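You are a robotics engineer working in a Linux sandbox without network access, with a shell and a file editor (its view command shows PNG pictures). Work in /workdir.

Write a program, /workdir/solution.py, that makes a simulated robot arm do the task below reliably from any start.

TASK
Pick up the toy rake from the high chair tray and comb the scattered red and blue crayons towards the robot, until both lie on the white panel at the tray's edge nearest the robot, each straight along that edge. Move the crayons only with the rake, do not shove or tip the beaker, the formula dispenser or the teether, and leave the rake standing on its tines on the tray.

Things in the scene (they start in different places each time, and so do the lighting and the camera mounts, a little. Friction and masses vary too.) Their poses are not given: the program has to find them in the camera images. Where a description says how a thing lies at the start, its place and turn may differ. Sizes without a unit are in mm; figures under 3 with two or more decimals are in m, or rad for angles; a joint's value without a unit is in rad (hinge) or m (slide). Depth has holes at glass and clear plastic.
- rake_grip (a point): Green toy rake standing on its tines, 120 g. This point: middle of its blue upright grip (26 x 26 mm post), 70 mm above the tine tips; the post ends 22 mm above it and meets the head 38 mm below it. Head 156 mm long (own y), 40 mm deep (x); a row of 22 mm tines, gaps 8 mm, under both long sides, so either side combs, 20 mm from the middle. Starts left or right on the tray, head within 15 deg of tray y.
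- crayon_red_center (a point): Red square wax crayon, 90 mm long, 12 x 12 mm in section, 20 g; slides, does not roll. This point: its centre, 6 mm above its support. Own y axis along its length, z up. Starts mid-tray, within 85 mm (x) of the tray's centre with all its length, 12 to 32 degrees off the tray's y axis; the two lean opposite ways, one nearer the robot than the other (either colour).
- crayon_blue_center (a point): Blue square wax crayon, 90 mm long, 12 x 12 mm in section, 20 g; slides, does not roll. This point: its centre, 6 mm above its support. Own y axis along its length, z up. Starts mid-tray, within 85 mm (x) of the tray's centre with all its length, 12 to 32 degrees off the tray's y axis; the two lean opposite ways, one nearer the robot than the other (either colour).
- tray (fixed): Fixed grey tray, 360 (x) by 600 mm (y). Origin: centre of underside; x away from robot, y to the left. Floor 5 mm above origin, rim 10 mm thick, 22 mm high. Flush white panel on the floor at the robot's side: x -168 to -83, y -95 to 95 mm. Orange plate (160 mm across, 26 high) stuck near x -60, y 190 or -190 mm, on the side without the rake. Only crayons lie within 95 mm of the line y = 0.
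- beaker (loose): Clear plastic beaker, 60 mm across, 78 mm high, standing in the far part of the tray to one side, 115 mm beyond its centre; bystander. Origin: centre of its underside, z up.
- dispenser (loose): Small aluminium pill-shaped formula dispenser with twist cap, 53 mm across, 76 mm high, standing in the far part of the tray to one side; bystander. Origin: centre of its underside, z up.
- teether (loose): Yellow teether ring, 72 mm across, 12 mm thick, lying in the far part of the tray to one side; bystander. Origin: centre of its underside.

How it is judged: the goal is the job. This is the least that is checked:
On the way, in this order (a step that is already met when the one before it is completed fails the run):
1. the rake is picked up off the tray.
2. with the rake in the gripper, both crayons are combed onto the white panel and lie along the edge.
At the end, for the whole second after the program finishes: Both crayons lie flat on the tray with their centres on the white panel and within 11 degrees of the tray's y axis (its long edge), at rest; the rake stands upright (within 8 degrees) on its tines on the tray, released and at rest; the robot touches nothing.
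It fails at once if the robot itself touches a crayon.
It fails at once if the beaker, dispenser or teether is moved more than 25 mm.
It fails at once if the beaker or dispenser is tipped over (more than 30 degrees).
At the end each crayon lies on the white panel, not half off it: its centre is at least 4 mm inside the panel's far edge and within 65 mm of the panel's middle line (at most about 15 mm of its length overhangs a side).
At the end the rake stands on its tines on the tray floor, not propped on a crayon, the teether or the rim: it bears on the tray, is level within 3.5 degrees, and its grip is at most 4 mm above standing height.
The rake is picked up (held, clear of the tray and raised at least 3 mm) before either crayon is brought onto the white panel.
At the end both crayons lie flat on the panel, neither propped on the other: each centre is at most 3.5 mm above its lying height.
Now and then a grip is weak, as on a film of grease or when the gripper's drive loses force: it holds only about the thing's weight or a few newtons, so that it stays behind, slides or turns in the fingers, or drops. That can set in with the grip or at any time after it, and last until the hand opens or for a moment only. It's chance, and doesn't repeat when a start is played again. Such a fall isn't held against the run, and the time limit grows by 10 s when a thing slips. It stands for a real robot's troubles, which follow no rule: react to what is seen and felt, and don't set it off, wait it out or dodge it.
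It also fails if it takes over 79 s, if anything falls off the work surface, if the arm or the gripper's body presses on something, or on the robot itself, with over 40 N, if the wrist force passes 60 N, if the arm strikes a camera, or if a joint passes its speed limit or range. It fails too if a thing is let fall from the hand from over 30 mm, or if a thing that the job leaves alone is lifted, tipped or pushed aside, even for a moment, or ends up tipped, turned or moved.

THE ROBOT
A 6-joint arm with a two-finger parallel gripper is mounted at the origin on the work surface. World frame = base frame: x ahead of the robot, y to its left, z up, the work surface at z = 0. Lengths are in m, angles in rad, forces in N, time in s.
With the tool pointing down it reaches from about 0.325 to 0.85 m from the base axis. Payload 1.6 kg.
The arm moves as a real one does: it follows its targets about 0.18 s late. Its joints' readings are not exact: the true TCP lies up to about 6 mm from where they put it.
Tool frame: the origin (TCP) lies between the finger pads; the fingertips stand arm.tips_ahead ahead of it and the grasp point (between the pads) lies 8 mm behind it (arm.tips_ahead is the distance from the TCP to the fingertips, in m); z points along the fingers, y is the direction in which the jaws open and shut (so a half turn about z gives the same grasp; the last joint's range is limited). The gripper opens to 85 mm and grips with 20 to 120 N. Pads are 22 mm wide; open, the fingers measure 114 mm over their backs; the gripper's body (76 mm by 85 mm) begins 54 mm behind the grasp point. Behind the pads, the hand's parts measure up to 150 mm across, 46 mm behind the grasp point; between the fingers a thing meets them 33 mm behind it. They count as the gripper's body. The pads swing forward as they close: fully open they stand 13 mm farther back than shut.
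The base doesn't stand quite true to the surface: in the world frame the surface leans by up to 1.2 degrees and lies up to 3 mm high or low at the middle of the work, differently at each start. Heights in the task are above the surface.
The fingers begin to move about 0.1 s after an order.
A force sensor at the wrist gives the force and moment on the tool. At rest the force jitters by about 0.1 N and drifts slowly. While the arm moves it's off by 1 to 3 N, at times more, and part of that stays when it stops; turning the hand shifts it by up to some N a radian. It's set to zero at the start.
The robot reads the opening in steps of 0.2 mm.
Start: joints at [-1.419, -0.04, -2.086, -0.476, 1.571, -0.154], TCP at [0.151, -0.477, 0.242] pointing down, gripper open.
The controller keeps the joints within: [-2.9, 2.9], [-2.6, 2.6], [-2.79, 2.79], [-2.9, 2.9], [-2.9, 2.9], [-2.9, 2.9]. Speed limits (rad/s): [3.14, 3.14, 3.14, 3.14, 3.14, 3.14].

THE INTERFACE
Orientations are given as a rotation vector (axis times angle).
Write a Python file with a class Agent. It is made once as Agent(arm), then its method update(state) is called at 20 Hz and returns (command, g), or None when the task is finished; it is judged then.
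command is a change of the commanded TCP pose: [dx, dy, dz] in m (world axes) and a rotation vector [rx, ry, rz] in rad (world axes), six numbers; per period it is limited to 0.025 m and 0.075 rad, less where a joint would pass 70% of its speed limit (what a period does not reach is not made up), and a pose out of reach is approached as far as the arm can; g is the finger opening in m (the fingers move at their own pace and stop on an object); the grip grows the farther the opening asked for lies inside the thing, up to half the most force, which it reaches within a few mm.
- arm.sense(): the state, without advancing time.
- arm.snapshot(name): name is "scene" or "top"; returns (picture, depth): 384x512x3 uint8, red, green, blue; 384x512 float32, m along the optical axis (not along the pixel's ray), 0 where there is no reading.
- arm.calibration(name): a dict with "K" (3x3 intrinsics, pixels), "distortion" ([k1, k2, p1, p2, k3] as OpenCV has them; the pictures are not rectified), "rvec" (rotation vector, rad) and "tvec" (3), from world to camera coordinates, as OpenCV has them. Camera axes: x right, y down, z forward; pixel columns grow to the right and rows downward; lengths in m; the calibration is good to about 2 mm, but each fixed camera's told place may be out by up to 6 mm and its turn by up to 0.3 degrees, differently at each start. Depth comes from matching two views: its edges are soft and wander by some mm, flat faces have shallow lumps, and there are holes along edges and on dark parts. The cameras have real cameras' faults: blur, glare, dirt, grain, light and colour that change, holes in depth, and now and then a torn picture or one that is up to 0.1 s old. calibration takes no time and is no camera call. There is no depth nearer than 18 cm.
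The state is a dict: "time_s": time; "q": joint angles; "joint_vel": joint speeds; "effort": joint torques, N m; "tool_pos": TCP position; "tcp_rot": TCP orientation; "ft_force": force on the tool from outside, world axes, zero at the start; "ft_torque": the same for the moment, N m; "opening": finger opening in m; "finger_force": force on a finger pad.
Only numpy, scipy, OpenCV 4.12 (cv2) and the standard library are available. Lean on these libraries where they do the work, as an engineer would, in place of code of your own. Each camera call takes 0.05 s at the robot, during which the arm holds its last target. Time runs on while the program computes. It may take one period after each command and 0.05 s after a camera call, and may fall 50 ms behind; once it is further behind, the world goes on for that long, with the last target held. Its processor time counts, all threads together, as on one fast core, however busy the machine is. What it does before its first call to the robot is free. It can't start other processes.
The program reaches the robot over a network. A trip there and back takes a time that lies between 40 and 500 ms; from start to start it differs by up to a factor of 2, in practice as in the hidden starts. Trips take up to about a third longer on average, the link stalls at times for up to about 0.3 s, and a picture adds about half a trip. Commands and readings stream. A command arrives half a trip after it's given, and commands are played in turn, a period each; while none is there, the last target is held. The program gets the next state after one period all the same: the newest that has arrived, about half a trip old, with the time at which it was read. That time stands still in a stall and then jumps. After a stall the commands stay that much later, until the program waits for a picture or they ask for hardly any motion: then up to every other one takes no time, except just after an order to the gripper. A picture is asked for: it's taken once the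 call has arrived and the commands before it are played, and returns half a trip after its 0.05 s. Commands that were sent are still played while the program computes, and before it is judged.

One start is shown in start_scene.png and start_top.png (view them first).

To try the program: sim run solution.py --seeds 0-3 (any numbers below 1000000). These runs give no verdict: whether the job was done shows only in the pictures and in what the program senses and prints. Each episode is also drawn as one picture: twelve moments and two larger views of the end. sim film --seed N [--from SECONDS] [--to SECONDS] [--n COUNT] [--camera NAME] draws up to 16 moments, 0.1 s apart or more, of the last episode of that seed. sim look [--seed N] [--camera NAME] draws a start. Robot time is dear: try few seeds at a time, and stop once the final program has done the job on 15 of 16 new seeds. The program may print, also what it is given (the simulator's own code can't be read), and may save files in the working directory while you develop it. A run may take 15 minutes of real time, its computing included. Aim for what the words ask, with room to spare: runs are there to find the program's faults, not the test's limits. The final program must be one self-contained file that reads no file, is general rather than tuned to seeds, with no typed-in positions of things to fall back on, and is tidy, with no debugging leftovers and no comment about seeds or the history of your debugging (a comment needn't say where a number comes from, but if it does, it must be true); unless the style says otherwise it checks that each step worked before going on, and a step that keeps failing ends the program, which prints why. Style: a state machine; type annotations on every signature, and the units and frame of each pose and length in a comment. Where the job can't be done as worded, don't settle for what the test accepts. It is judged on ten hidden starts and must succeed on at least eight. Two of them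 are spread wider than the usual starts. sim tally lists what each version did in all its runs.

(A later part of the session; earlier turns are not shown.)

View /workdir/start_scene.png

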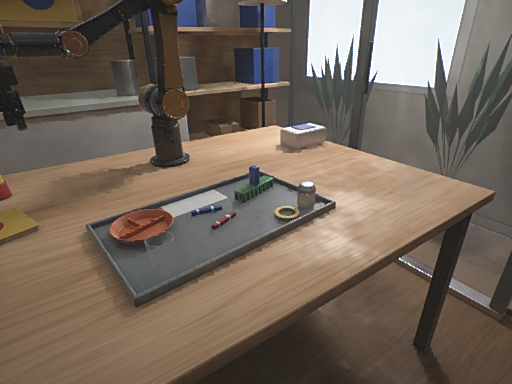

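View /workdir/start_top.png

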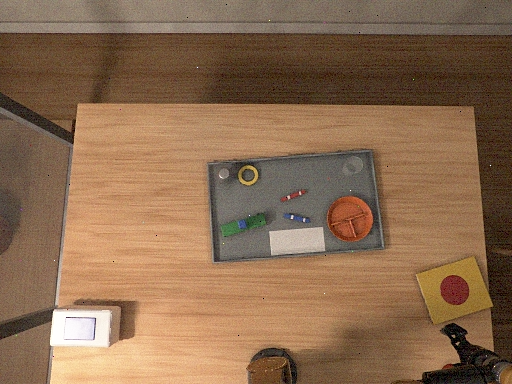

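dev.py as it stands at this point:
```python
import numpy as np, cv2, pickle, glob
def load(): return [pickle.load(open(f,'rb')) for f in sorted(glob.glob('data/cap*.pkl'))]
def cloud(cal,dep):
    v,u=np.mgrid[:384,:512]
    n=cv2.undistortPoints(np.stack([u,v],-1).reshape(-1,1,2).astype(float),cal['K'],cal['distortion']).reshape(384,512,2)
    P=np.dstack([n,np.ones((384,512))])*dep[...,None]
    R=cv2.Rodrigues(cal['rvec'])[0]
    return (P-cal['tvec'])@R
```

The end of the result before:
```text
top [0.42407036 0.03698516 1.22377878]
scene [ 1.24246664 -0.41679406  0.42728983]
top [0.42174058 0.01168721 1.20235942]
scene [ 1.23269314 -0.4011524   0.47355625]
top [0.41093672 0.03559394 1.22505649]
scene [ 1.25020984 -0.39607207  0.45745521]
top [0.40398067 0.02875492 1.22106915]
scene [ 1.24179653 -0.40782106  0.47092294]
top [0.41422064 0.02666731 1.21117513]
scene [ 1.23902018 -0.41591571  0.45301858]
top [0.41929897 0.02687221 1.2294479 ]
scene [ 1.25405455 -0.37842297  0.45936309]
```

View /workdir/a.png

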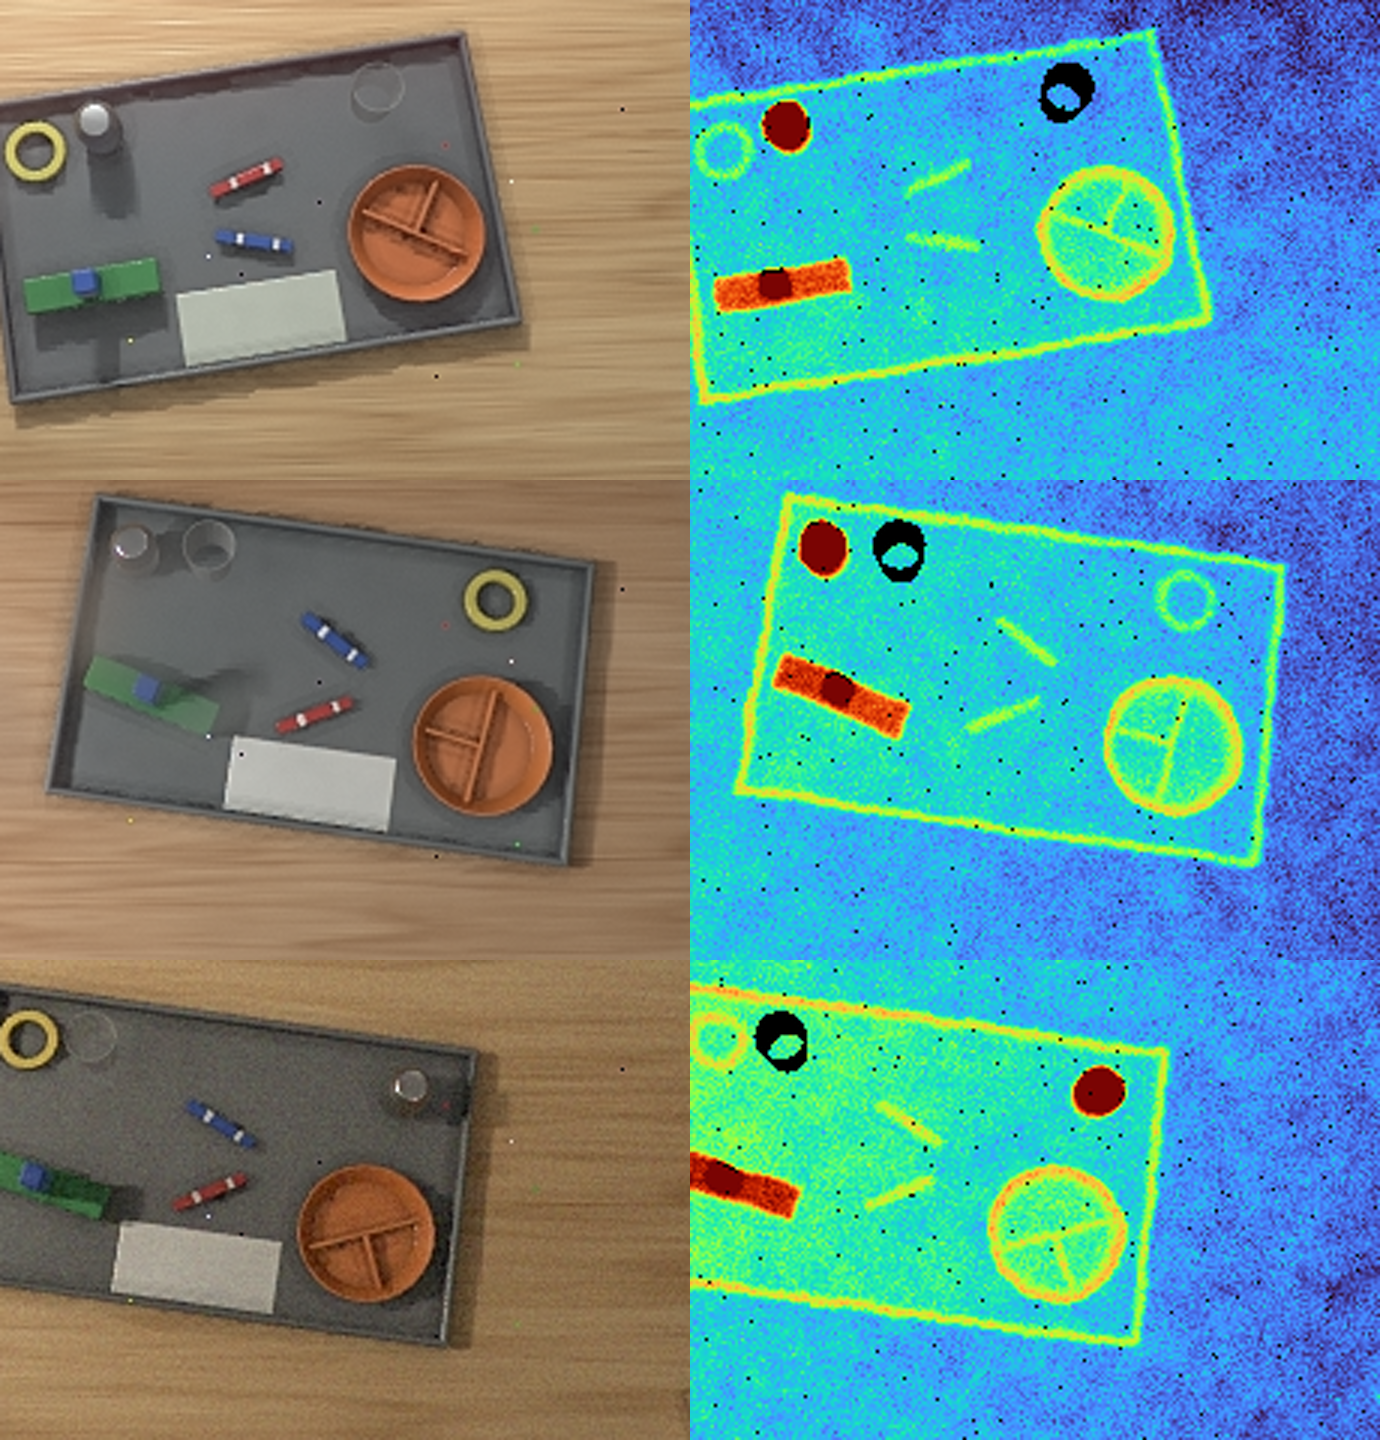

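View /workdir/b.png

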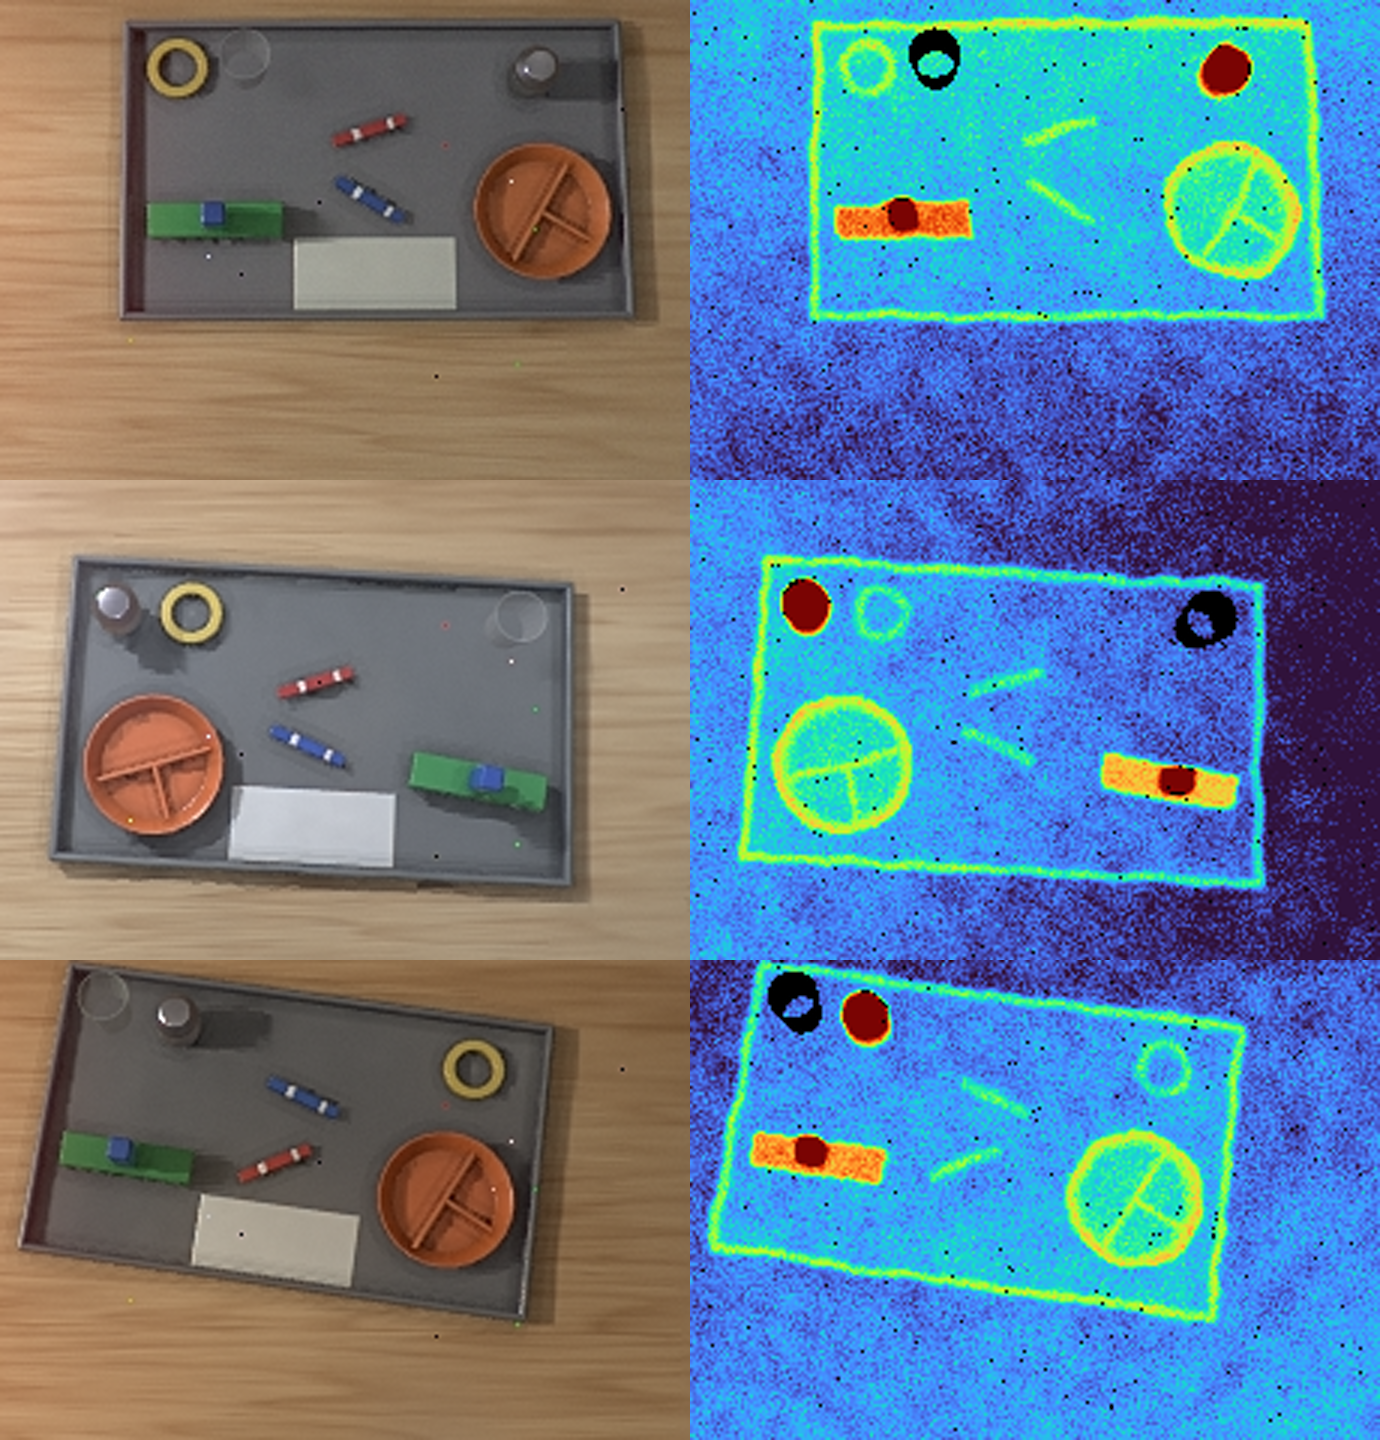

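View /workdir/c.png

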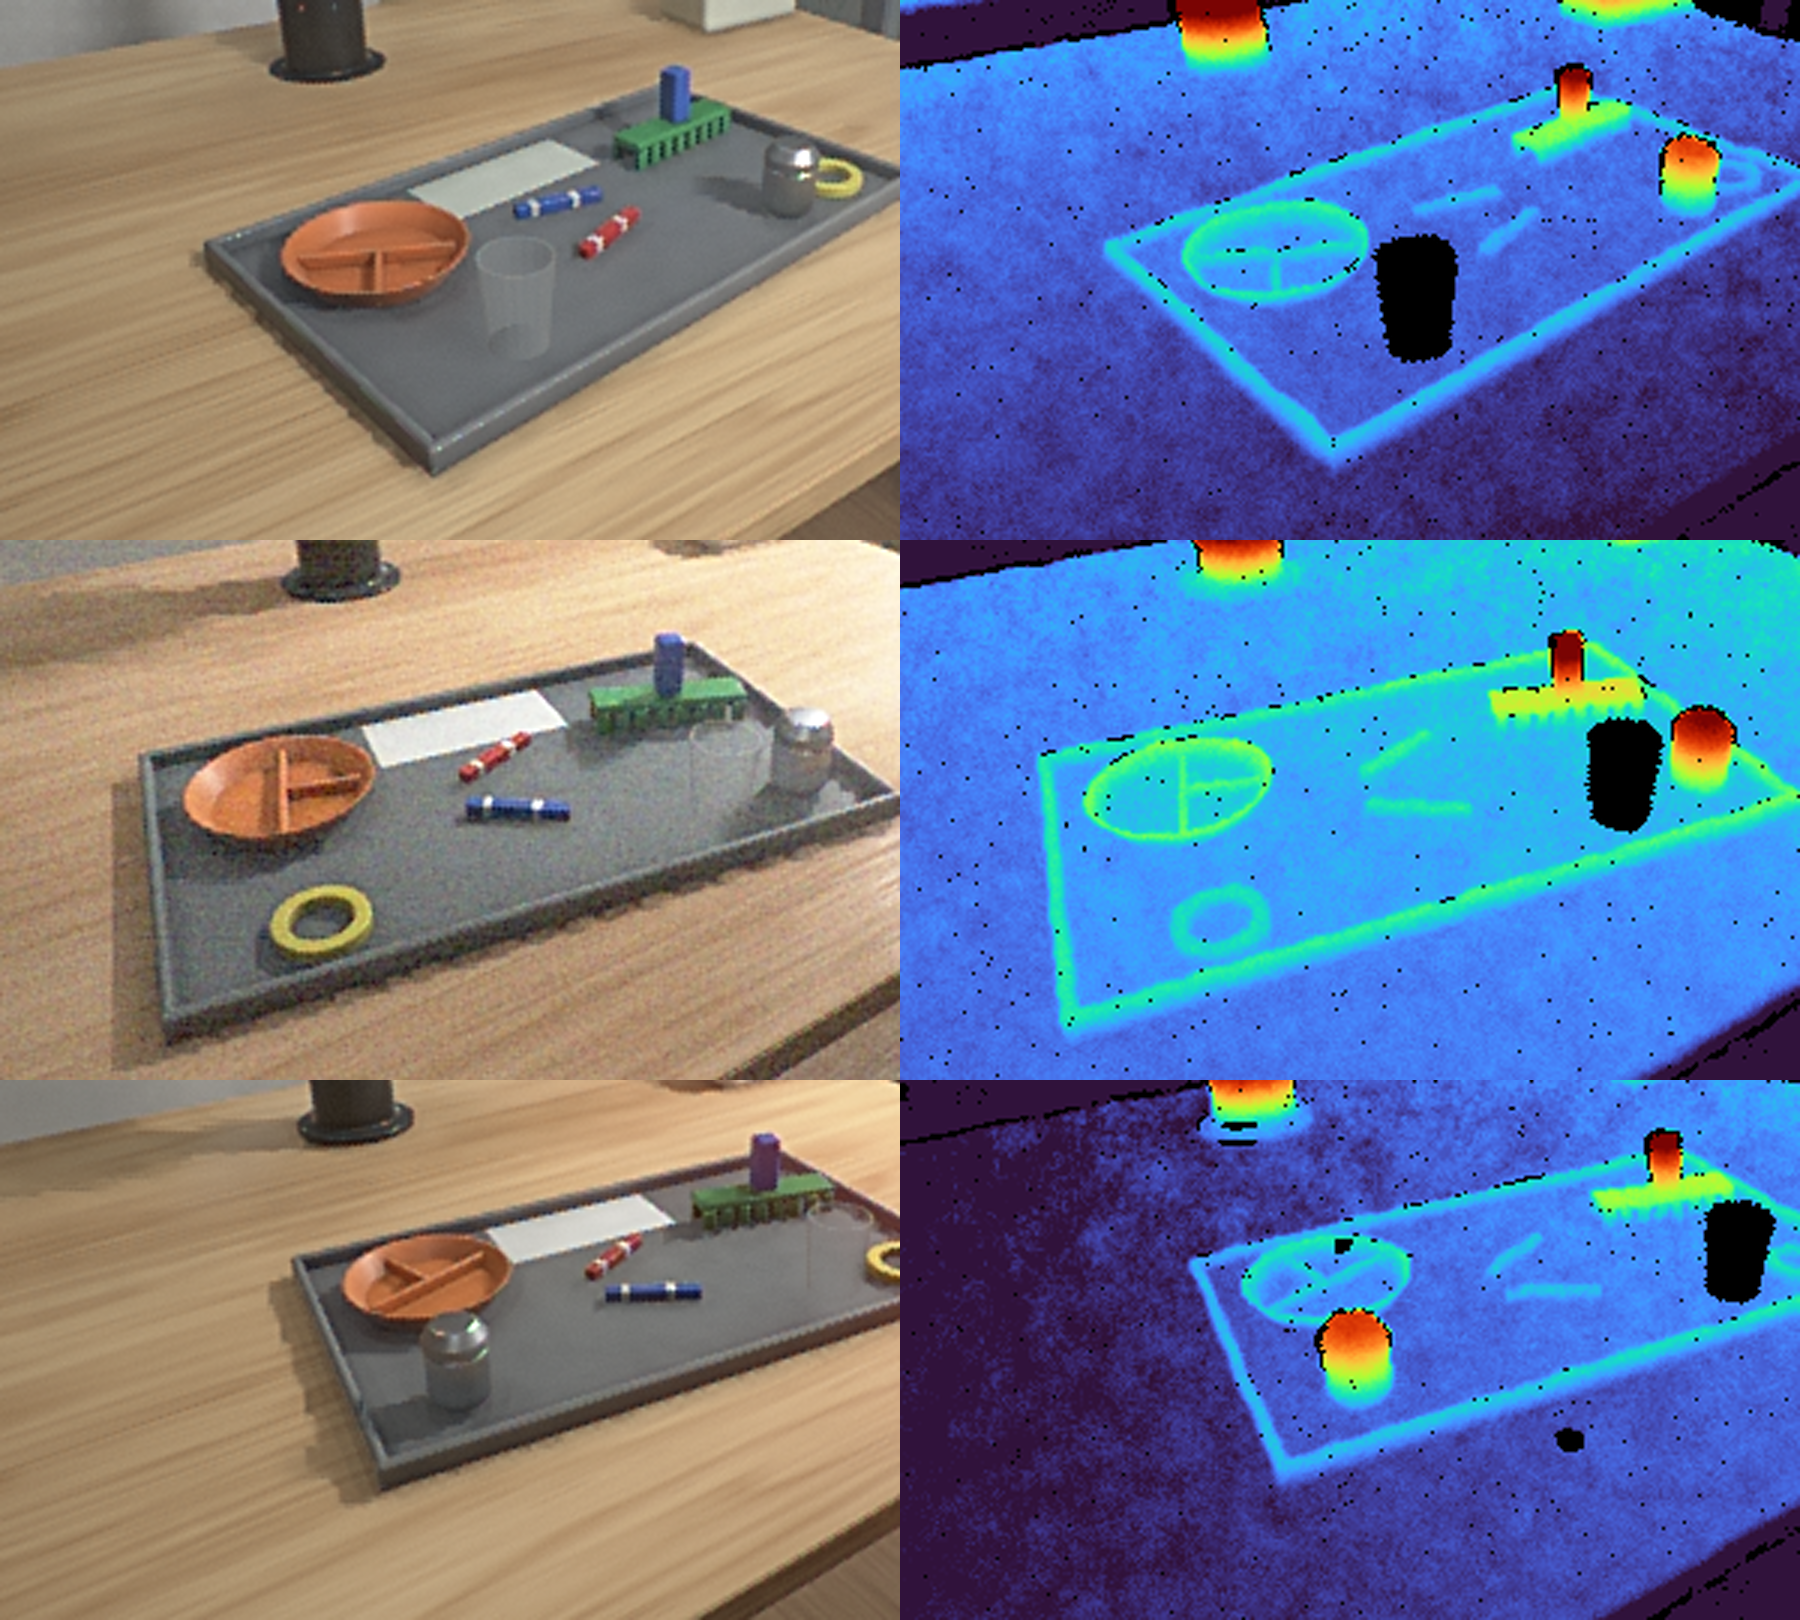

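```bash
cd /workdir; cat > perc.py <<'E'
from __future__ import annotations
import cv2, numpy as np
from scipy import ndimage, optimize
from scipy.spatial.transform import Rotation

FLOOR=0.005
def pose(rot,pos):
    T=np.eye(4);T[:3,:3]=rot.as_matrix();T[:3,3]=pos;return T
def apply(T,p): return p@T[:3,:3].T+T[:3,3]
def yawp(x,y,z,a): return pose(Rotation.from_euler('z',a),[x,y,z])
def fit_plane(p,bands):
    A=np.c_[p[:,:2],np.ones(len(p))]
    c=np.array([0,0,np.median(p[:,2])])
    for b in bands:
        k=np.abs(p[:,2]-A@c)<b
        c=np.linalg.lstsq(A[k],p[k,2],rcond=None)[0]
    n=np.array([-c[0],-c[1],1.])
    return pose(Rotation.align_vectors([n/np.linalg.norm(n)],[[0,0,1]])[0],[0,0,c[2]])
def rays(cal):
    v,u=np.mgrid[:384,:512]
    n=cv2.undistortPoints(np.dstack([u,v]).reshape(-1,1,2).astype(float),cal['K'],cal['distortion']).reshape(384,512,2)
    return np.dstack([n,np.ones((384,512))])
def rim_outline():
    a=np.arange(-.175,.175,.004);b=np.arange(-.295,.295,.004)
    return np.vstack([np.c_[a,a*0+s*.295] for s in(-1,1)]+[np.c_[b*0+s*.175,b] for s in(-1,1)])
def find_tray(cal,dep,ry):
    W=np.linalg.inv(pose(Rotation.from_rotvec(cal['rvec']),cal['tvec']))
    p=apply(W,(ry*dep[...,None])[dep>0])
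    p=p[(p[:,0]>.2)&(p[:,0]<1.0)&(abs(p[:,1])<.55)&(abs(p[:,2])<.06)]
    S=fit_plane(p[::3],(.015,.008,.005,.004))
    q=apply(np.linalg.inv(S),p)
    cell=.004;o=np.array([.15,-.6]);shape=(225,300)
    ij=np.round((q[:,:2]-o)/cell).astype(int)
    H=np.zeros(shape,'f4');N=np.zeros(shape,'f4')
    np.add.at(H,tuple(ij.T),np.clip(q[:,2],0,.022));np.add.at(N,tuple(ij.T),1)
    H=cv2.GaussianBlur(H,(0,0),1)/(cv2.GaussianBlur(N,(0,0),1)+1e-2)
    H-=cv2.GaussianBlur(H,(0,0),5)
    rim=rim_outline()
    best=(-1,)
    for a in np.radians(np.arange(-30,30.1,1.5)):
        t=np.zeros((161,181),'f4');r=rim@Rotation.from_euler('z',a).as_matrix()[:2,:2].T
        t[tuple((np.round(r/cell).astype(int)+[80,90]).T)]=1
        m=cv2.matchTemplate(H,t/t.sum(),cv2.TM_CCORR)
        _,s,_,(j,i)=cv2.minMaxLoc(m)
        if s>best[0]:best=(s,o[0]+(i+80)*cell,o[1]+(j+90)*cell,a)
    def cost(v):
        r=rim@Rotation.from_euler('z',v[2]).as_matrix()[:2,:2].T+v[:2]
        return -ndimage.map_coordinates(H,((r-o)/cell).T,order=1).mean()
    x0=np.array(best[1:])
    r=optimize.minimize(cost,x0,method='Nelder-Mead',options=dict(initial_simplex=np.vstack([x0,x0+np.diag([.003,.003,.01])]),xatol=2e-4))
    T=S@yawp(r.x[0],r.x[1],FLOOR,r.x[2])
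    q=apply(np.linalg.inv(T),p)
    fl=q[(abs(q[:,0])<.155)&(abs(q[:,1])<.275)]
    F=fit_plane(fl,(.006,.004,.003,.003))
    return T,W,-r.fun,F
E
cat > v2.py <<'E'
from dev import *
from perc import *
import time
np.set_printoptions(precision=2,suppress=True,linewidth=170)
rows=[]
def desc(T): return np.r_[T[:3,3]*1e3,Rotation.from_matrix(T[:3,:3]).as_euler('xyz',degrees=True)]
for d in load():
    row=[]
    for n in('top','scene'):
        cal=d['cal'][n];ry=rays(cal)
        for im,dep in d[n][:2]:
            t=time.time();T,W,s,F=find_tray(cal,dep,ry);print(n,desc(T),round(s*1e3,1),desc(F)[2:5],round(time.time()-t,2))
        gx,gy=np.meshgrid(np.arange(.2,-.2,-.001),np.arange(.32,-.32,-.001),indexing='ij')
        P=apply(T,np.c_[gx.ravel(),gy.ravel(),gx.ravel()*0])
        uv=cv2.projectPoints(P,cal['rvec'],cal['tvec'],cal['K'],cal['distortion'])[0].reshape(*gx.shape,2).astype('f4')
        o=cv2.remap(im[...,::-1],uv[...,0],uv[...,1],cv2.INTER_CUBIC)
        cv2.rectangle(o,(320-95,200+83),(320+95,200+168),(0,0,255))
        row.append(o)
    rows.append(np.hstack(row));print()
cv2.imwrite('a.png',np.vstack(rows[:4]))
E
python3 v2.py
```

View /workdir/a.png

```text
top [583.77  44.45   6.75   0.38   0.98   7.73] 7.9 [-0.46 -0.02  0.06] 0.41
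top [583.82  44.69   6.77   0.39   0.96   7.82] 7.8 [-0.44 -0.07  0.03] 0.36
scene [582.91  37.63   3.67   0.27   0.94   7.7 ] 5.8 [-0.48 -0.05 -0.12] 0.4
scene [582.73  37.64   3.61   0.27   0.93   7.68] 5.9 [-0.38 -0.09 -0.04] 0.35

top [606.22 -65.16   7.75   0.68   0.11  -8.51] 7.6 [-0.54 -0.11  0.16] 0.33
top [606.46 -65.18   7.73   0.68   0.13  -8.46] 7.6 [-0.43 -0.15  0.14] 0.36
scene [593.06 -65.43  14.13   0.8    0.48  -8.48] 6.1 [-0.51 -0.06  0.04] 0.34
scene [592.67 -65.45  14.09   0.8    0.47  -8.46] 6.2 [-0.34  0.01 -0.  ] 0.42

top [601.98  67.17  12.26   0.91  -0.3   -6.98] 8.0 [-0.62 -0.11  0.17] 0.3
top [602.27  67.07  12.2    0.91  -0.29  -7.1 ] 8.0 [-0.52 -0.07  0.12] 0.3
scene [587.75  71.6    5.34   1.15  -0.01  -7.06] 5.9 [-0.3   0.01  0.02] 0.31
scene [587.76  71.95   5.23   1.15  -0.02  -6.99] 6.0 [-0.27 -0.    0.07] 0.47

top [622.37 -97.92   6.51   0.04  -1.16   1.44] 7.7 [-0.46 -0.01  0.13] 0.35
top [622.22 -97.68   6.61   0.04  -1.18   1.35] 7.7 [-0.65 -0.    0.14] 0.54
scene [614.35 -91.98   0.9    0.22  -1.16   1.55] 6.4 [-0.44 -0.01  0.09] 0.5
scene [614.53 -91.77   0.89   0.22  -1.16   1.55] 6.3 [-0.27 -0.    0.06] 0.48

top [544.79 -53.23   1.44   0.95   0.16  -4.02] 7.9 [-0.47  0.13  0.1 ] 0.38
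top [544.92 -53.11   1.41   0.95   0.15  -3.99] 8.0 [-0.41  0.12  0.16] 0.35
scene [540.9  -54.04   5.75   0.86   0.35  -3.67] 5.8 [-0.26  0.1  -0.13] 0.36
scene [540.68 -53.95   5.63   0.87   0.33  -3.64] 5.9 [-0.27  0.07 -0.15] 0.38

top [632.62  -4.68   3.09  -0.3    0.7   -7.47] 7.9 [-0.16 -0.11  0.26] 0.3
top [632.89  -5.13   3.14  -0.3    0.7   -7.46] 7.8 [-0.21 -0.19  0.22] 0.29
scene [626.52  -3.19  12.91  -0.21   0.85  -7.19] 6.0 [-0.18 -0.08 -0.04] 0.31
scene [626.76  -3.24  12.91  -0.21   0.85  -7.17] 5.9 [-0.14  0.02  0.02] 0.37
```

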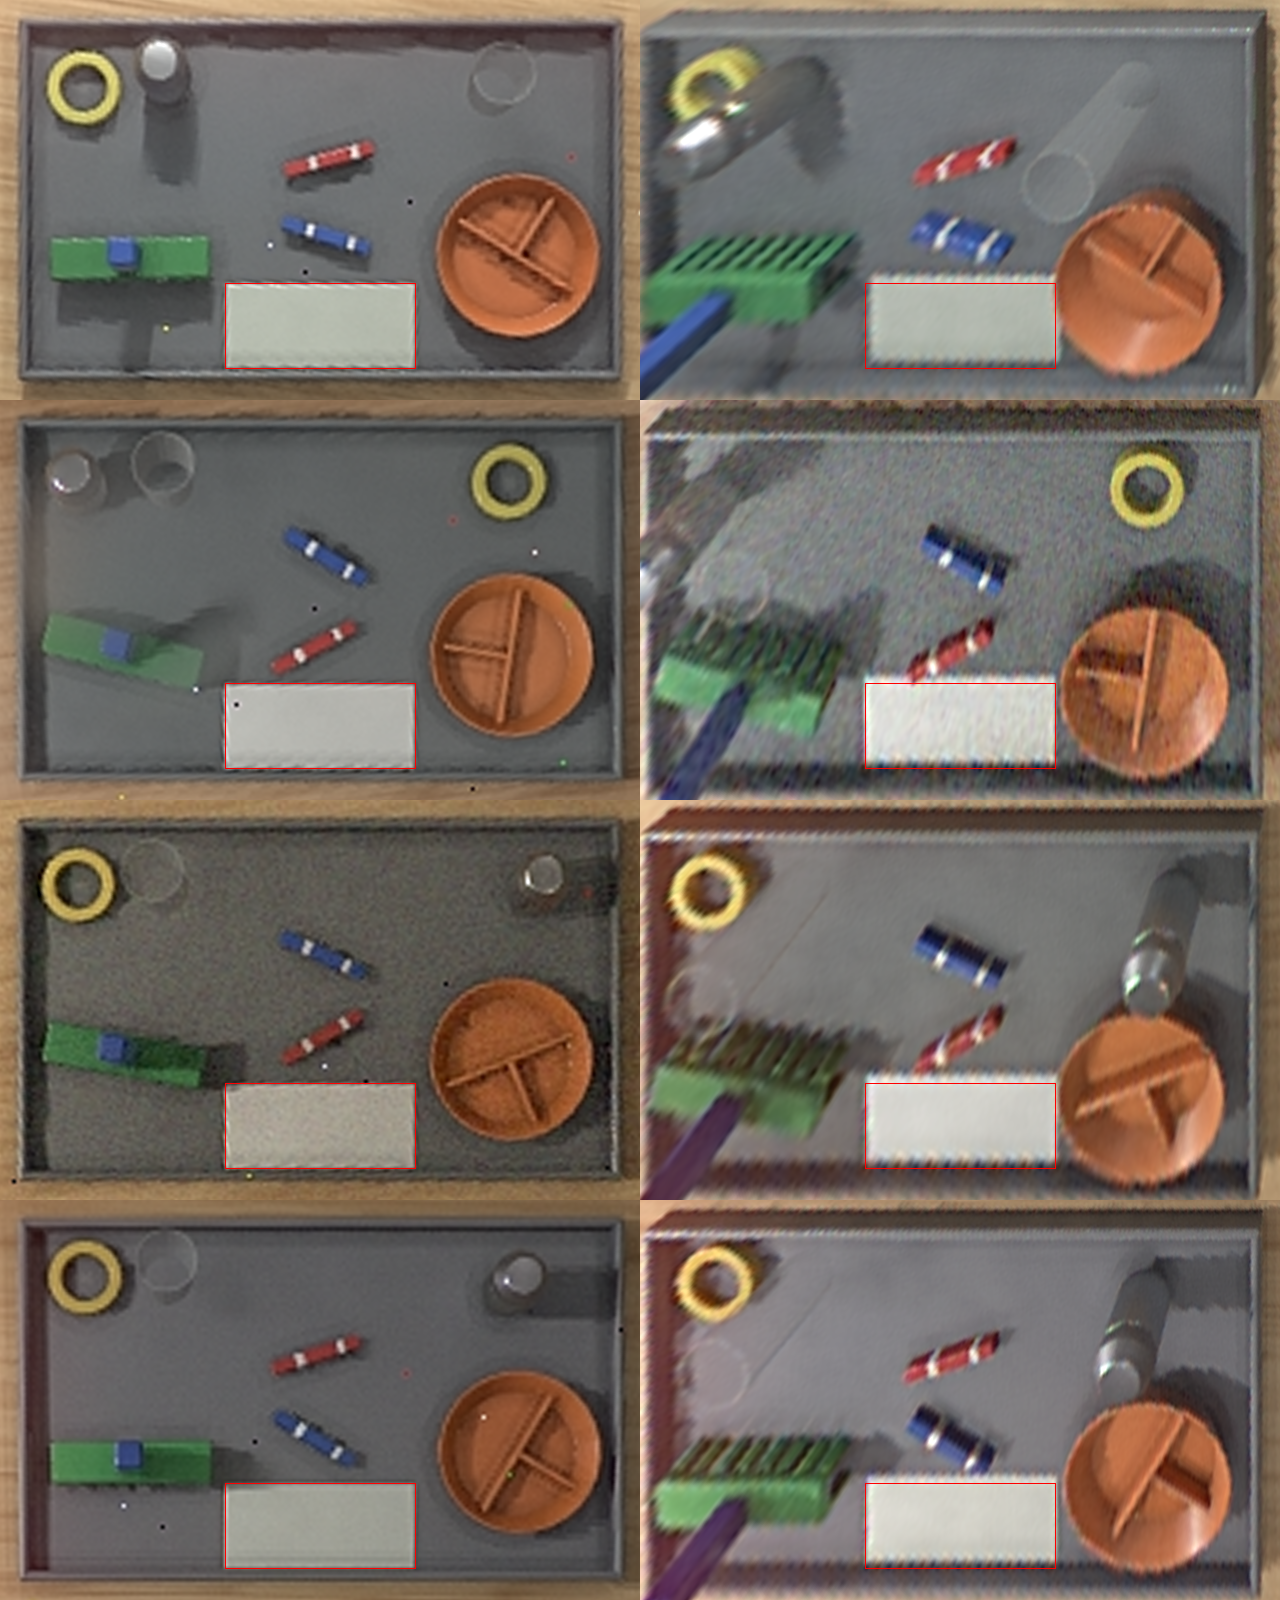

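```bash
cd /workdir; cat > solution.py <<'E'
"""Comb two crayons onto the white panel of a high chair tray with a toy rake.

Lengths are in m, angles in rad, forces in N, times in s. A pose is a 4x4 matrix.
Frames:
  world  the robot's base frame.
  tray   origin at the centre of the tray's floor (its upper face), x away from the
         robot, y to the left, z along the floor's normal.
  rake   origin in the middle of the tine tips, y along the head, z up the post.
  tool   origin at the TCP, z along the fingers, y across the jaws.
"""
from __future__ import annotations

from dataclasses import dataclass
from enum import Enum, auto
from typing import Any, Callable, Generator

import cv2
import numpy as np
from scipy import ndimage, optimize
from scipy.spatial.transform import Rotation

Array = np.ndarray
Command = tuple[Array, float]  # TCP pose change (m and rad, world axes), finger opening (m)

PERIOD = 0.05  # s

# Tray (m, tray frame).
FLOOR_THICKNESS = 0.005
RIM_HEIGHT = 0.022  # above the work surface
RIM_CREST = np.array([0.175, 0.295])  # x and y of the rim's middle line
TRAY_INSIDE = np.array([0.170, 0.290])  # x and y of the rim's inner face
PANEL_NEAR, PANEL_FAR, PANEL_HALF_WIDTH = -0.168, -0.083, 0.095

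# Rake (m, rake frame) and crayons (m).
HEAD_CENTRE, HEAD_HALF = np.array([0.0, 0.0, 0.016]), np.array([0.020, 0.078, 0.016])
POST_CENTRE, POST_HALF = np.array([0.0, 0.0, 0.062]), np.array([0.013, 0.013, 0.030])
CRAYON_LENGTH, CRAYON_WIDTH = 0.090, 0.012


# ---------------------------------------------------------------- geometry

def make_pose(position: Array | tuple[float, ...], rotvec: Array | tuple[float, ...] = (0, 0, 0)) -> Array:
    """Pose from a position (m) and a rotation vector (rad), both in the parent frame."""
    pose = np.eye(4)
    pose[:3, :3] = Rotation.from_rotvec(np.array(rotvec, float)).as_matrix()
    pose[:3, 3] = position
    return pose


def rotvec_of(pose: Array) -> Array:
    """Rotation vector (rad, parent frame) of a pose."""
    return Rotation.from_matrix(pose[:3, :3]).as_rotvec()


def yaw_of(pose: Array) -> float:
    """Turn (rad) of a pose's y axis about the parent's z axis."""
    return float(np.arctan2(-pose[0, 1], pose[1, 1]))


def tilt_of(pose: Array) -> float:
    """Angle (rad) between a pose's z axis and the parent's."""
    return float(np.arccos(np.clip(pose[2, 2], -1.0, 1.0)))


def transform(pose: Array, points: Array) -> Array:
    """Points (m) taken from a pose's own frame to its parent frame."""
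    return points @ pose[:3, :3].T + pose[:3, 3]


def box_distance(points: Array, centre: Array, half: Array) -> Array:
    """Signed distance (m) of points from an axis-aligned box given in the same frame."""
    excess = np.abs(points - centre) - half
    return np.linalg.norm(np.maximum(excess, 0), axis=1) + np.minimum(excess.max(axis=1), 0)


def fit_plane(points: Array, bands: tuple[float, ...]) -> Array:
    """Pose, in the points' frame, of their main near-level plane; bands (m) narrow the inliers."""
    design = np.c_[points[:, :2], np.ones(len(points))]
    coef = np.array([0.0, 0.0, np.median(points[:, 2])])
    for band in bands:
        near = np.abs(points[:, 2] - design @ coef) < band
        coef = np.linalg.lstsq(design[near], points[near, 2], rcond=None)[0]
    return make_pose((0.0, 0.0, coef[2]), (coef[1], -coef[0], 0.0))


def line_fit(points: Array) -> tuple[Array, float, float]:
    """Middle (m), turn from the y axis (rad) and length (m) of a bar of xy points."""
    mean = points.mean(axis=0)
    axis = np.linalg.eigh(np.cov(points.T))[1][:, -1]
    axis = axis if axis[1] > 0 else -axis
    low, high = np.percentile((points - mean) @ axis, (1, 99))
    return mean + axis * (low + high) / 2, float(np.arctan2(-axis[0], axis[1])), float(high - low)


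# ---------------------------------------------------------------- perception

@dataclass
class View:
    """One picture, with its depth turned into points."""

    colour: Array  # rows x columns x 3: red, green, blue, balanced so the tray's floor is 1, 1, 1
    points: Array  # rows x columns x 3, m, tray frame; NaN where there is no depth


@dataclass
class Crayon:
    """A crayon lying on the tray."""

    centre: Array  # x, y in m, tray frame
    turn: float  # rad from the tray's y axis
    height: float  # m, tray frame, of its upper face

    def far_x(self) -> float:
        """Largest x (m, tray frame) that any part of it reaches."""
        return float(self.centre[0] + abs(np.sin(self.turn)) * CRAYON_LENGTH / 2 + CRAYON_WIDTH / 2)


class Camera:
    """A fixed camera. It finds the tray itself, so its own mounting error drops out of its views."""

    def __init__(self, arm: Any, name: str) -> None:
        self.arm, self.name = arm, name
        calibration = arm.calibration(name)
        self.matrix, self.distortion = calibration["K"], calibration["distortion"]
        self.in_world = np.linalg.inv(make_pose(calibration["tvec"], calibration["rvec"]))  # m, world
        self.in_tray = np.eye(4)  # m, tray frame; set by find_tray
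        pixels = np.dstack(np.meshgrid(np.arange(512.0), np.arange(384.0)))
        flat = cv2.undistortPoints(pixels.reshape(-1, 1, 2), self.matrix, self.distortion)
        self.rays = np.dstack([flat.reshape(pixels.shape), np.ones(pixels.shape[:2])])  # camera frame, z = 1

    def find_tray(self) -> Array | None:
        """The tray's pose (m, world frame as this camera has it), or None if it is not seen."""
        picture, depth = self.arm.snapshot(self.name)
        points = transform(self.in_world, (self.rays * depth[..., None])[depth > 0])  # m, world
        points = points[np.all(np.abs(points - (0.6, 0.0, 0.0)) < (0.42, 0.57, 0.06), axis=1)]
        if len(points) < 5000:
            return None
        surface = fit_plane(points[::3], (0.015, 0.008, 0.005, 0.004))  # m, world
        rim = match_rim(transform(np.linalg.inv(surface), points))
        if rim is None:
            return None
        shift = self.match_panel(picture, surface @ rim)
        if shift is None:
            return None
        tray = surface @ rim @ make_pose(shift)
        self.in_tray = np.linalg.inv(tray) @ self.in_world
        return tray

    def match_panel(self, picture: Array, tray: Array) -> Array | None:
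        """Shift (m, tray frame) that puts a rough tray pose (world) on the white panel's edges."""
        cell, band, search = 0.001, 6, 16  # m, cells, cells
        size = np.round(np.array([PANEL_FAR - PANEL_NEAR, 2 * PANEL_HALF_WIDTH]) / cell).astype(int)
        inner = np.pad(np.pad(np.zeros(size - 2 * band), band, constant_values=1), band)
        outer = np.pad(np.zeros(size), band, constant_values=1)
        template = (inner / inner.sum() - outer / outer.sum()).astype(np.float32)
        cells = np.indices(size + 2 * (band + search)).transpose(1, 2, 0) - (band + search) + 0.5
        floor = np.dstack([cells * cell + (PANEL_NEAR, -PANEL_HALF_WIDTH), np.zeros(cells.shape[:2])])
        seen = transform(np.linalg.inv(self.in_world) @ tray, floor.reshape(-1, 3))  # m, camera frame
        pixels = cv2.projectPoints(seen, np.zeros(3), np.zeros(3), self.matrix, self.distortion)[0]
        pixels = pixels.reshape(cells.shape).astype(np.float32)
        white = cv2.remap(picture.min(axis=2).astype(np.float32), pixels, None, cv2.INTER_LINEAR)
        _, contrast, _, (column, row) = cv2.minMaxLoc(cv2.matchTemplate(white, template, cv2.TM_CCORR))
        offset = np.array([row - search, column - search, 0])
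        return offset * cell if contrast > 12 and np.abs(offset).max() < search else None

    def look(self) -> View:
        """Take a picture."""
        picture, depth = self.arm.snapshot(self.name)
        points = transform(self.in_tray, self.rays * np.where(depth > 0, depth, np.nan)[..., None])
        colour = cv2.GaussianBlur(picture.astype(np.float32), (0, 0), 0.6) + 4.0
        floor = over_tray(points) & (np.abs(points[..., 2]) < 0.004)
        grey = np.median(colour[floor] if floor.any() else colour.reshape(-1, 3), axis=0)
        return View(colour / grey, points)

    def on_level(self, height: float) -> Array:
        """Where each pixel's ray meets the level at a height (m): x, y in m, tray frame."""
        rays, eye = self.rays @ self.in_tray[:3, :3].T, self.in_tray[:3, 3]
        return eye[:2] + rays[..., :2] * (height - eye[2]) / rays[..., 2:]


def over_tray(points: Array) -> Array:
    """Mask of the points (m, tray frame) that lie inside the rim, seen from above."""
    return np.all(np.abs(points[..., :2]) < TRAY_INSIDE, axis=-1)


def match_rim(points: Array) -> Array | None:
    """The tray's pose from its rim; points and pose are in m in a frame on the work surface."""
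    cell = 0.004  # m
    origin = points[:, :2].min(axis=0)  # m
    index = tuple(np.round((points[:, :2] - origin) / cell).astype(int).T)
    total, count = np.zeros((2, index[0].max() + 1, index[1].max() + 1), np.float32)
    np.add.at(total, index, np.clip(points[:, 2], 0.0, RIM_HEIGHT))
    np.add.at(count, index, 1.0)
    height = cv2.GaussianBlur(total, (0, 0), 1) / (cv2.GaussianBlur(count, (0, 0), 1) + 0.01)
    ridge = height - cv2.GaussianBlur(height, (0, 0), 5)  # m above the surroundings
    corners = RIM_CREST * np.array([(-1, -1), (1, -1), (1, 1), (-1, 1)])
    outline = np.linspace(corners, np.roll(corners, 1, axis=0), 120).reshape(-1, 2)

    def crest(x: float, y: float, yaw: float) -> Array:
        return outline @ make_pose((0, 0, 0), (0, 0, yaw))[:2, :2].T + (x, y)

    def cost(guess: Array) -> float:
        return -float(ndimage.map_coordinates(ridge, ((crest(*guess) - origin) / cell).T, order=1).mean())

    half = np.array([80, 90])  # cells
    padded = cv2.copyMakeBorder(ridge, half[0], half[0], half[1], half[1], cv2.BORDER_CONSTANT)
    guesses = []
    for yaw in np.radians(np.arange(-30.0, 30.1, 1.5)):
        template = np.zeros(2 * half + 1, np.float32)
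        template[tuple((np.round(crest(0, 0, yaw) / cell).astype(int) + half).T)] = 1.0
        column, row = cv2.minMaxLoc(cv2.matchTemplate(padded, template, cv2.TM_CCORR))[3]
        guesses.append(np.array([origin[0] + row * cell, origin[1] + column * cell, yaw]))
    start = min(guesses, key=cost)
    simplex = np.vstack([start, start + np.diag([0.003, 0.003, 0.01])])
    fit = optimize.minimize(cost, start, method="Nelder-Mead", options={"initial_simplex": simplex, "xatol": 2e-4})
    if -fit.fun < 0.0035:
        return None
    return make_pose((fit.x[0], fit.x[1], FLOOR_THICKNESS), (0.0, 0.0, fit.x[2]))


def largest_blob(mask: Array, gap: int) -> Array:
    """The largest group of pixels in a mask, bridging gaps of up to 2 * gap pixels."""
    labels, count = ndimage.label(ndimage.binary_dilation(mask, np.ones((3, 3), bool), iterations=gap))
    if count == 0:
        return mask
    return mask & (labels == np.bincount(labels[mask]).argmax())


def guess_rake(view: View) -> Array | None:
    """Rough pose (m, tray frame) of the rake from its green head, seen from above."""
    red, green, blue = np.moveaxis(view.colour, -1, 0)
    raised = over_tray(view.points) & (view.points[..., 2] > 0.018) & (view.points[..., 2] < 0.075)
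    head = largest_blob(raised & (2 * green > 1.12 * (red + blue)), 4)
    if head.sum() < 120:
        return None
    middle, turn, _ = line_fit(view.points[head][:, :2])
    base = np.median(view.points[head][:, 2]) - 2 * HEAD_HALF[2]
    return make_pose((middle[0], middle[1], base), (0.0, 0.0, turn))


def fit_rake(views: list[View], guess: Array, held: bool) -> Array | None:
    """Pose (m, tray frame) of the rake fitted to the depth near a guess, or None if it is not there.

    The fingers hide the post of a held rake, so then only the head is used.
    """
    points = np.vstack([view.points[over_tray(view.points) & (view.points[..., 2] > 0.016)] for view in views])

    def distance(step: Array, local: Array) -> Array:
        local = transform(np.linalg.inv(make_pose(step[:3], step[3:])), local)
        head = box_distance(local, HEAD_CENTRE, HEAD_HALF)
        return head if held else np.minimum(head, box_distance(local, POST_CENTRE, POST_HALF))

    pose = guess
    for reach in (0.018, 0.010, 0.006):  # m from the rake's faces
        local = transform(np.linalg.inv(pose), points)
        near = distance(np.zeros(6), local) < reach
        if held:
            near &= (np.abs(local[:, 1]) > POST_HALF[1] + 0.012) | (local[:, 2] < 2 * HEAD_HALF[2] - 0.004)
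        if near.sum() < 150:
            return None
        fit = optimize.least_squares(distance, np.zeros(6), args=(local[near],), loss="soft_l1", f_scale=0.002,
                                     x_scale=(1, 1, 1, 20, 20, 20), diff_step=None, ftol=1e-4, max_nfev=15)
        pose = pose @ make_pose(fit.x[:3], fit.x[3:])
    return pose if np.median(np.abs(fit.fun)) < 0.0025 else None


def find_crayons(camera: Camera, view: View) -> list[Crayon] | None:
    """The red and the blue crayon, or None unless both are seen over their length."""
    red, green, blue = np.moveaxis(view.colour, -1, 0)
    place = camera.on_level(CRAYON_WIDTH)  # m, tray frame
    tall = ndimage.binary_dilation(view.points[..., 2] > 0.030, iterations=2)
    lane = (np.abs(place[..., 0]) < TRAY_INSIDE[0]) & (np.abs(place[..., 1]) < PANEL_HALF_WIDTH + 0.008) & ~tall
    crayons = []
    for strength in (red / np.maximum(green, blue), blue / np.maximum(red, green)):
        if not np.any(lane & (strength > 1.25)):
            return None
        level = np.sqrt(np.percentile(strength[lane & (strength > 1.25)], 80))
        body = largest_blob(lane & (strength > max(level, 1.2)), 3)
        if body.sum() < 25:
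            return None
        middle, turn, length = line_fit(place[body])
        if abs(length - CRAYON_LENGTH) > 0.020:
            return None
        crayons.append(Crayon(middle, turn, float(np.nanmedian(view.points[body][:, 2]))))
    return crayons
E
cat > v3.py <<'E'
from dev import *
from solution import *
import time
np.set_printoptions(precision=1,suppress=True,linewidth=170)
def desc(T): return None if T is None else np.r_[T[:3,3]*1e3,Rotation.from_matrix(T[:3,:3]).as_euler('xyz',degrees=True)]
class Fake:
    def __init__(s,d): s.d=d;s.i=0
    def calibration(s,n): return s.d['cal'][n]
    def snapshot(s,n): return s.d[n][s.i]
if __name__=='__main__':
  for d in load():
    a=Fake(d);top,sc=Camera(a,'top'),Camera(a,'scene')
    t=time.process_time();print(desc(top.find_tray()),desc(sc.find_tray()),time.process_time()-t)
    for a.i in (1,2):
        t=time.process_time();v,w=top.look(),sc.look();g=guess_rake(v);cr=find_crayons(top,v);f=fit_rake([v,w],g,False);t=time.process_time()-t
        print(' g',desc(g),'both',desc(f),'t',desc(fit_rake([v],g,False)),'s',desc(fit_rake([w],g,False)),round(t,2))
        print('    held: both',desc(fit_rake([v,w],g,True)),'s',desc(fit_rake([w],g,True)),[np.r_[c.centre*1e3,np.degrees(c.turn),c.height*1e3] for c in cr or []])
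E
python3 v3.py
```

```text
[584.7  44.8   6.7   0.4   1.    7.7] [590.4  34.7   3.5   0.3   0.9   7.7] 1.334343101
 g [-63.4 186.4  -1.5   0.    0.    0.4] both [-61.5 186.3  -1.5   0.4  -1.2   1.2] t [-61.3 187.6  -1.1   0.   -0.1   0.9] s [-61.2 185.4  -2.4   0.2  -1.8   1.6] 0.27
    held: both [-62.2 188.3  -1.5  -0.1   1.8   1.5] s [-61.1 188.9  -2.6  -0.5  -1.7   1.7] [array([37.4, -8.3, 14.7,  6.9]), array([-38.3,  -6. , -17.1,   7.5])]
 g [-63.1 185.2  -2.    0.    0.    1. ] both [-62.  186.7  -1.5  -0.1   0.1   1.2] t [-61.8 188.2  -1.5  -1.    0.5  -0.4] s [-62.3 186.8  -1.4   0.9  -0.1   1.8] 0.26
    held: both [-62.1 188.4  -1.5  -0.3   0.5   1.2] s [-61.6 189.   -1.6   0.5  -1.7   1.9] [array([37.4, -8.3, 14.7,  7.7]), array([-38.4,  -6. , -16.9,   7.7])]
[606.5 -64.2   7.7   0.7   0.1  -8.5] [599.3 -65.4  14.    0.8   0.5  -8.5] 1.122576456
 g [-55.  194.7  -1.9   0.    0.  -13.5] both [-53.6 194.   -1.3   0.6  -0.2 -13.4] t [-53.5 194.3  -1.4  -0.2   1.  -13.8] s [-53.6 194.2  -1.2   1.5  -0.4 -13.2] 0.28
    held: both [-53.7 194.7  -1.7   0.5  -0.6 -13.4] s [-53.5 193.9  -1.8   1.4  -2.1 -13.3] [array([-48.1,   5.8,  28.6,   8.6]), array([ 41.5,  -5.6, -30.7,   8. ])]
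 g [-55.  194.8  -1.3   0.    0.  -13.9] both [-53.5 193.6  -1.    0.6   0.1 -14.1] t [-53.1 193.4  -1.1  -0.    1.2 -14.4] s [-53.7 194.1  -1.    1.5  -0.  -13.6] 0.24
    held: both [-53.6 194.1  -1.1   0.6   0.4 -14. ] s [-53.2 194.2  -1.3   1.4  -2.2 -13.6] [array([-48.1,   5.8,  28.6,   9.1]), array([ 41.5,  -5.6, -30.7,   7.6])]
[602.2  67.9  12.2   0.9  -0.3  -7. ] [595.5  69.7   5.2   1.1  -0.   -7. ] 1.115118754
 g [-57.1 191.1  -1.4   0.    0.   -9.6] both [-57.1 191.5  -1.2  -0.3   0.4  -9.6] t [-55.7 191.3  -1.4  -0.4   1.3  -9.1] s [-58.2 191.7  -0.8   0.1   1.   -9.1] 0.23
    held: both [-56.7 191.8  -1.2  -0.3  -1.1  -9.3] s [-57.8 191.5  -0.9  -0.   -0.6  -8.9] [array([-38.6,  -3.1,  30.7,   6.4]), array([ 43.5,  -3. , -24.5,   7.7])]
 g [-57.7 190.2  -1.8   0.    0.   -9.7] both [-57.3 190.5  -1.3   0.    0.3  -9.4] t [-56.  190.1  -1.5  -0.3   0.2  -9.8] s [-58.4 191.   -0.9   0.4   1.2  -9.4] 0.22
    held: both [-56.4 192.   -1.4  -0.2  -2.9  -9.3] s [-57.9 193.8  -1.    0.2  -0.7  -9. ] [array([-38.8,  -3.2,  30.3,   7.7]), array([ 43.4,  -2.9, -24.3,   8.1])]
[622.4 -96.2   6.5   0.1  -1.2   1.4] [621.3 -92.6   1.    0.2  -1.2   1.6] 1.0879792100000003
 g [-66.7 186.8  -0.8   0.    0.    2.4] both [-64.5 185.9  -0.3  -0.7   0.4   1.1] t [-64.5 187.4  -0.4  -1.    1.2   0.6] s [-64.5 185.8  -0.2  -0.4   0.1   1.3] 0.26
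    held: both [-64.5 187.9  -0.4  -1.    0.4   1. ] s [-63.5 188.4  -0.7  -1.1  -2.5   1.3] [array([42.9,  3.3, 18. ,  7.9]), array([-39.8,   5.7, -31. ,   7.6])]
 g [-67.2 187.   -1.1   0.    0.    2.8] both [-64.8 187.3  -0.7  -0.3   0.5   0.9] t [-65.2 187.3  -0.6  -0.7   1.6   2.7] s [-64.5 187.6  -0.7   0.2  -0.    0.4] 0.24
    held: both [-65.  188.5  -0.7  -0.6   1.3   0.9] s [-63.7 188.7  -1.1  -0.2  -2.5   0.4] [array([42.9,  3.3, 18. ,  7.4]), array([-39.9,   5.7, -30.8,   8.3])]
[545.  -52.3   1.4   1.    0.2  -4. ] [549.7 -56.7   5.6   0.9   0.3  -3.7] 1.0396077550000005
 g [ -66.9 -186.9   -1.4    0.     0.    -6.3] both [ -66.4 -186.2   -1.     0.4    0.4   -6.9] t [ -65.3 -186.9   -1.1    0.4    1.2   -5.9] s [ -66.8 -184.9   -0.8    0.3    0.9   -7.1] 0.23
    held: both [ -65.9 -186.7   -1.1    0.5   -1.8   -7. ] s [ -65.9 -185.5   -1.1    0.4   -2.4   -7.2] [array([40.1,  3.5, 20.1,  9.7]), array([-34.1,  10. , -21.7,   7.9])]
 g [ -67.1 -187.5   -1.4    0.     0.    -7.4] both [ -66.4 -186.5   -1.4    0.1    1.3   -7.4] t [ -64.3 -187.1   -1.     0.1   -1.9   -7.2] s [ -67.2 -186.2   -1.4   -0.     2.3   -7.4] 0.25
    held: both [ -65.9 -189.2   -1.5    0.3   -1.8   -7.3] s [ -66.3 -184.2   -1.7    0.1   -0.7   -7.2] [array([40. ,  3.5, 20.1,  9.9]), array([-34.1,  10. , -21.7,   7.8])]
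[632.7  -4.7   3.   -0.3   0.7  -7.5] [633.6  -4.1  12.7  -0.2   0.8  -7.2] 1.2420250259999985
 g [-58.7 186.5  -1.1   0.    0.    0.5] both [-58.4 186.4  -1.1  -0.    0.8   0.3] t [-55.7 186.9  -0.8   0.1   0.7  -0.8] s [-59.6 186.   -1.2  -0.2   1.5   0.5] 0.24
    held: both [-58.3 187.1  -1.   -0.   -0.9   0.6] s [-58.5 186.7  -1.5  -0.4  -3.2   0.3] [array([-37. ,  12.8,  30.7,   8.1]), array([ 47.2,  -9.2, -18.4,   9.1])]
 g [-58.9 183.7  -1.2   0.    0.    0.2] both [-58.2 186.2  -1.2  -0.    0.6  -0.8] t [-56.1 185.4  -0.9   0.2   0.8  -0.9] s [-58.6 186.4  -1.5  -0.1   0.3  -0.5] 0.25
    held: both [-58.5 186.6  -1.1  -0.1   0.5  -0.7] s [-58.8 188.   -1.6  -0.5  -0.2  -0.4] [array([-37. ,  12.8,  30.7,   8.6]), array([ 47.2,  -9.2, -18.4,   8. ])]
```

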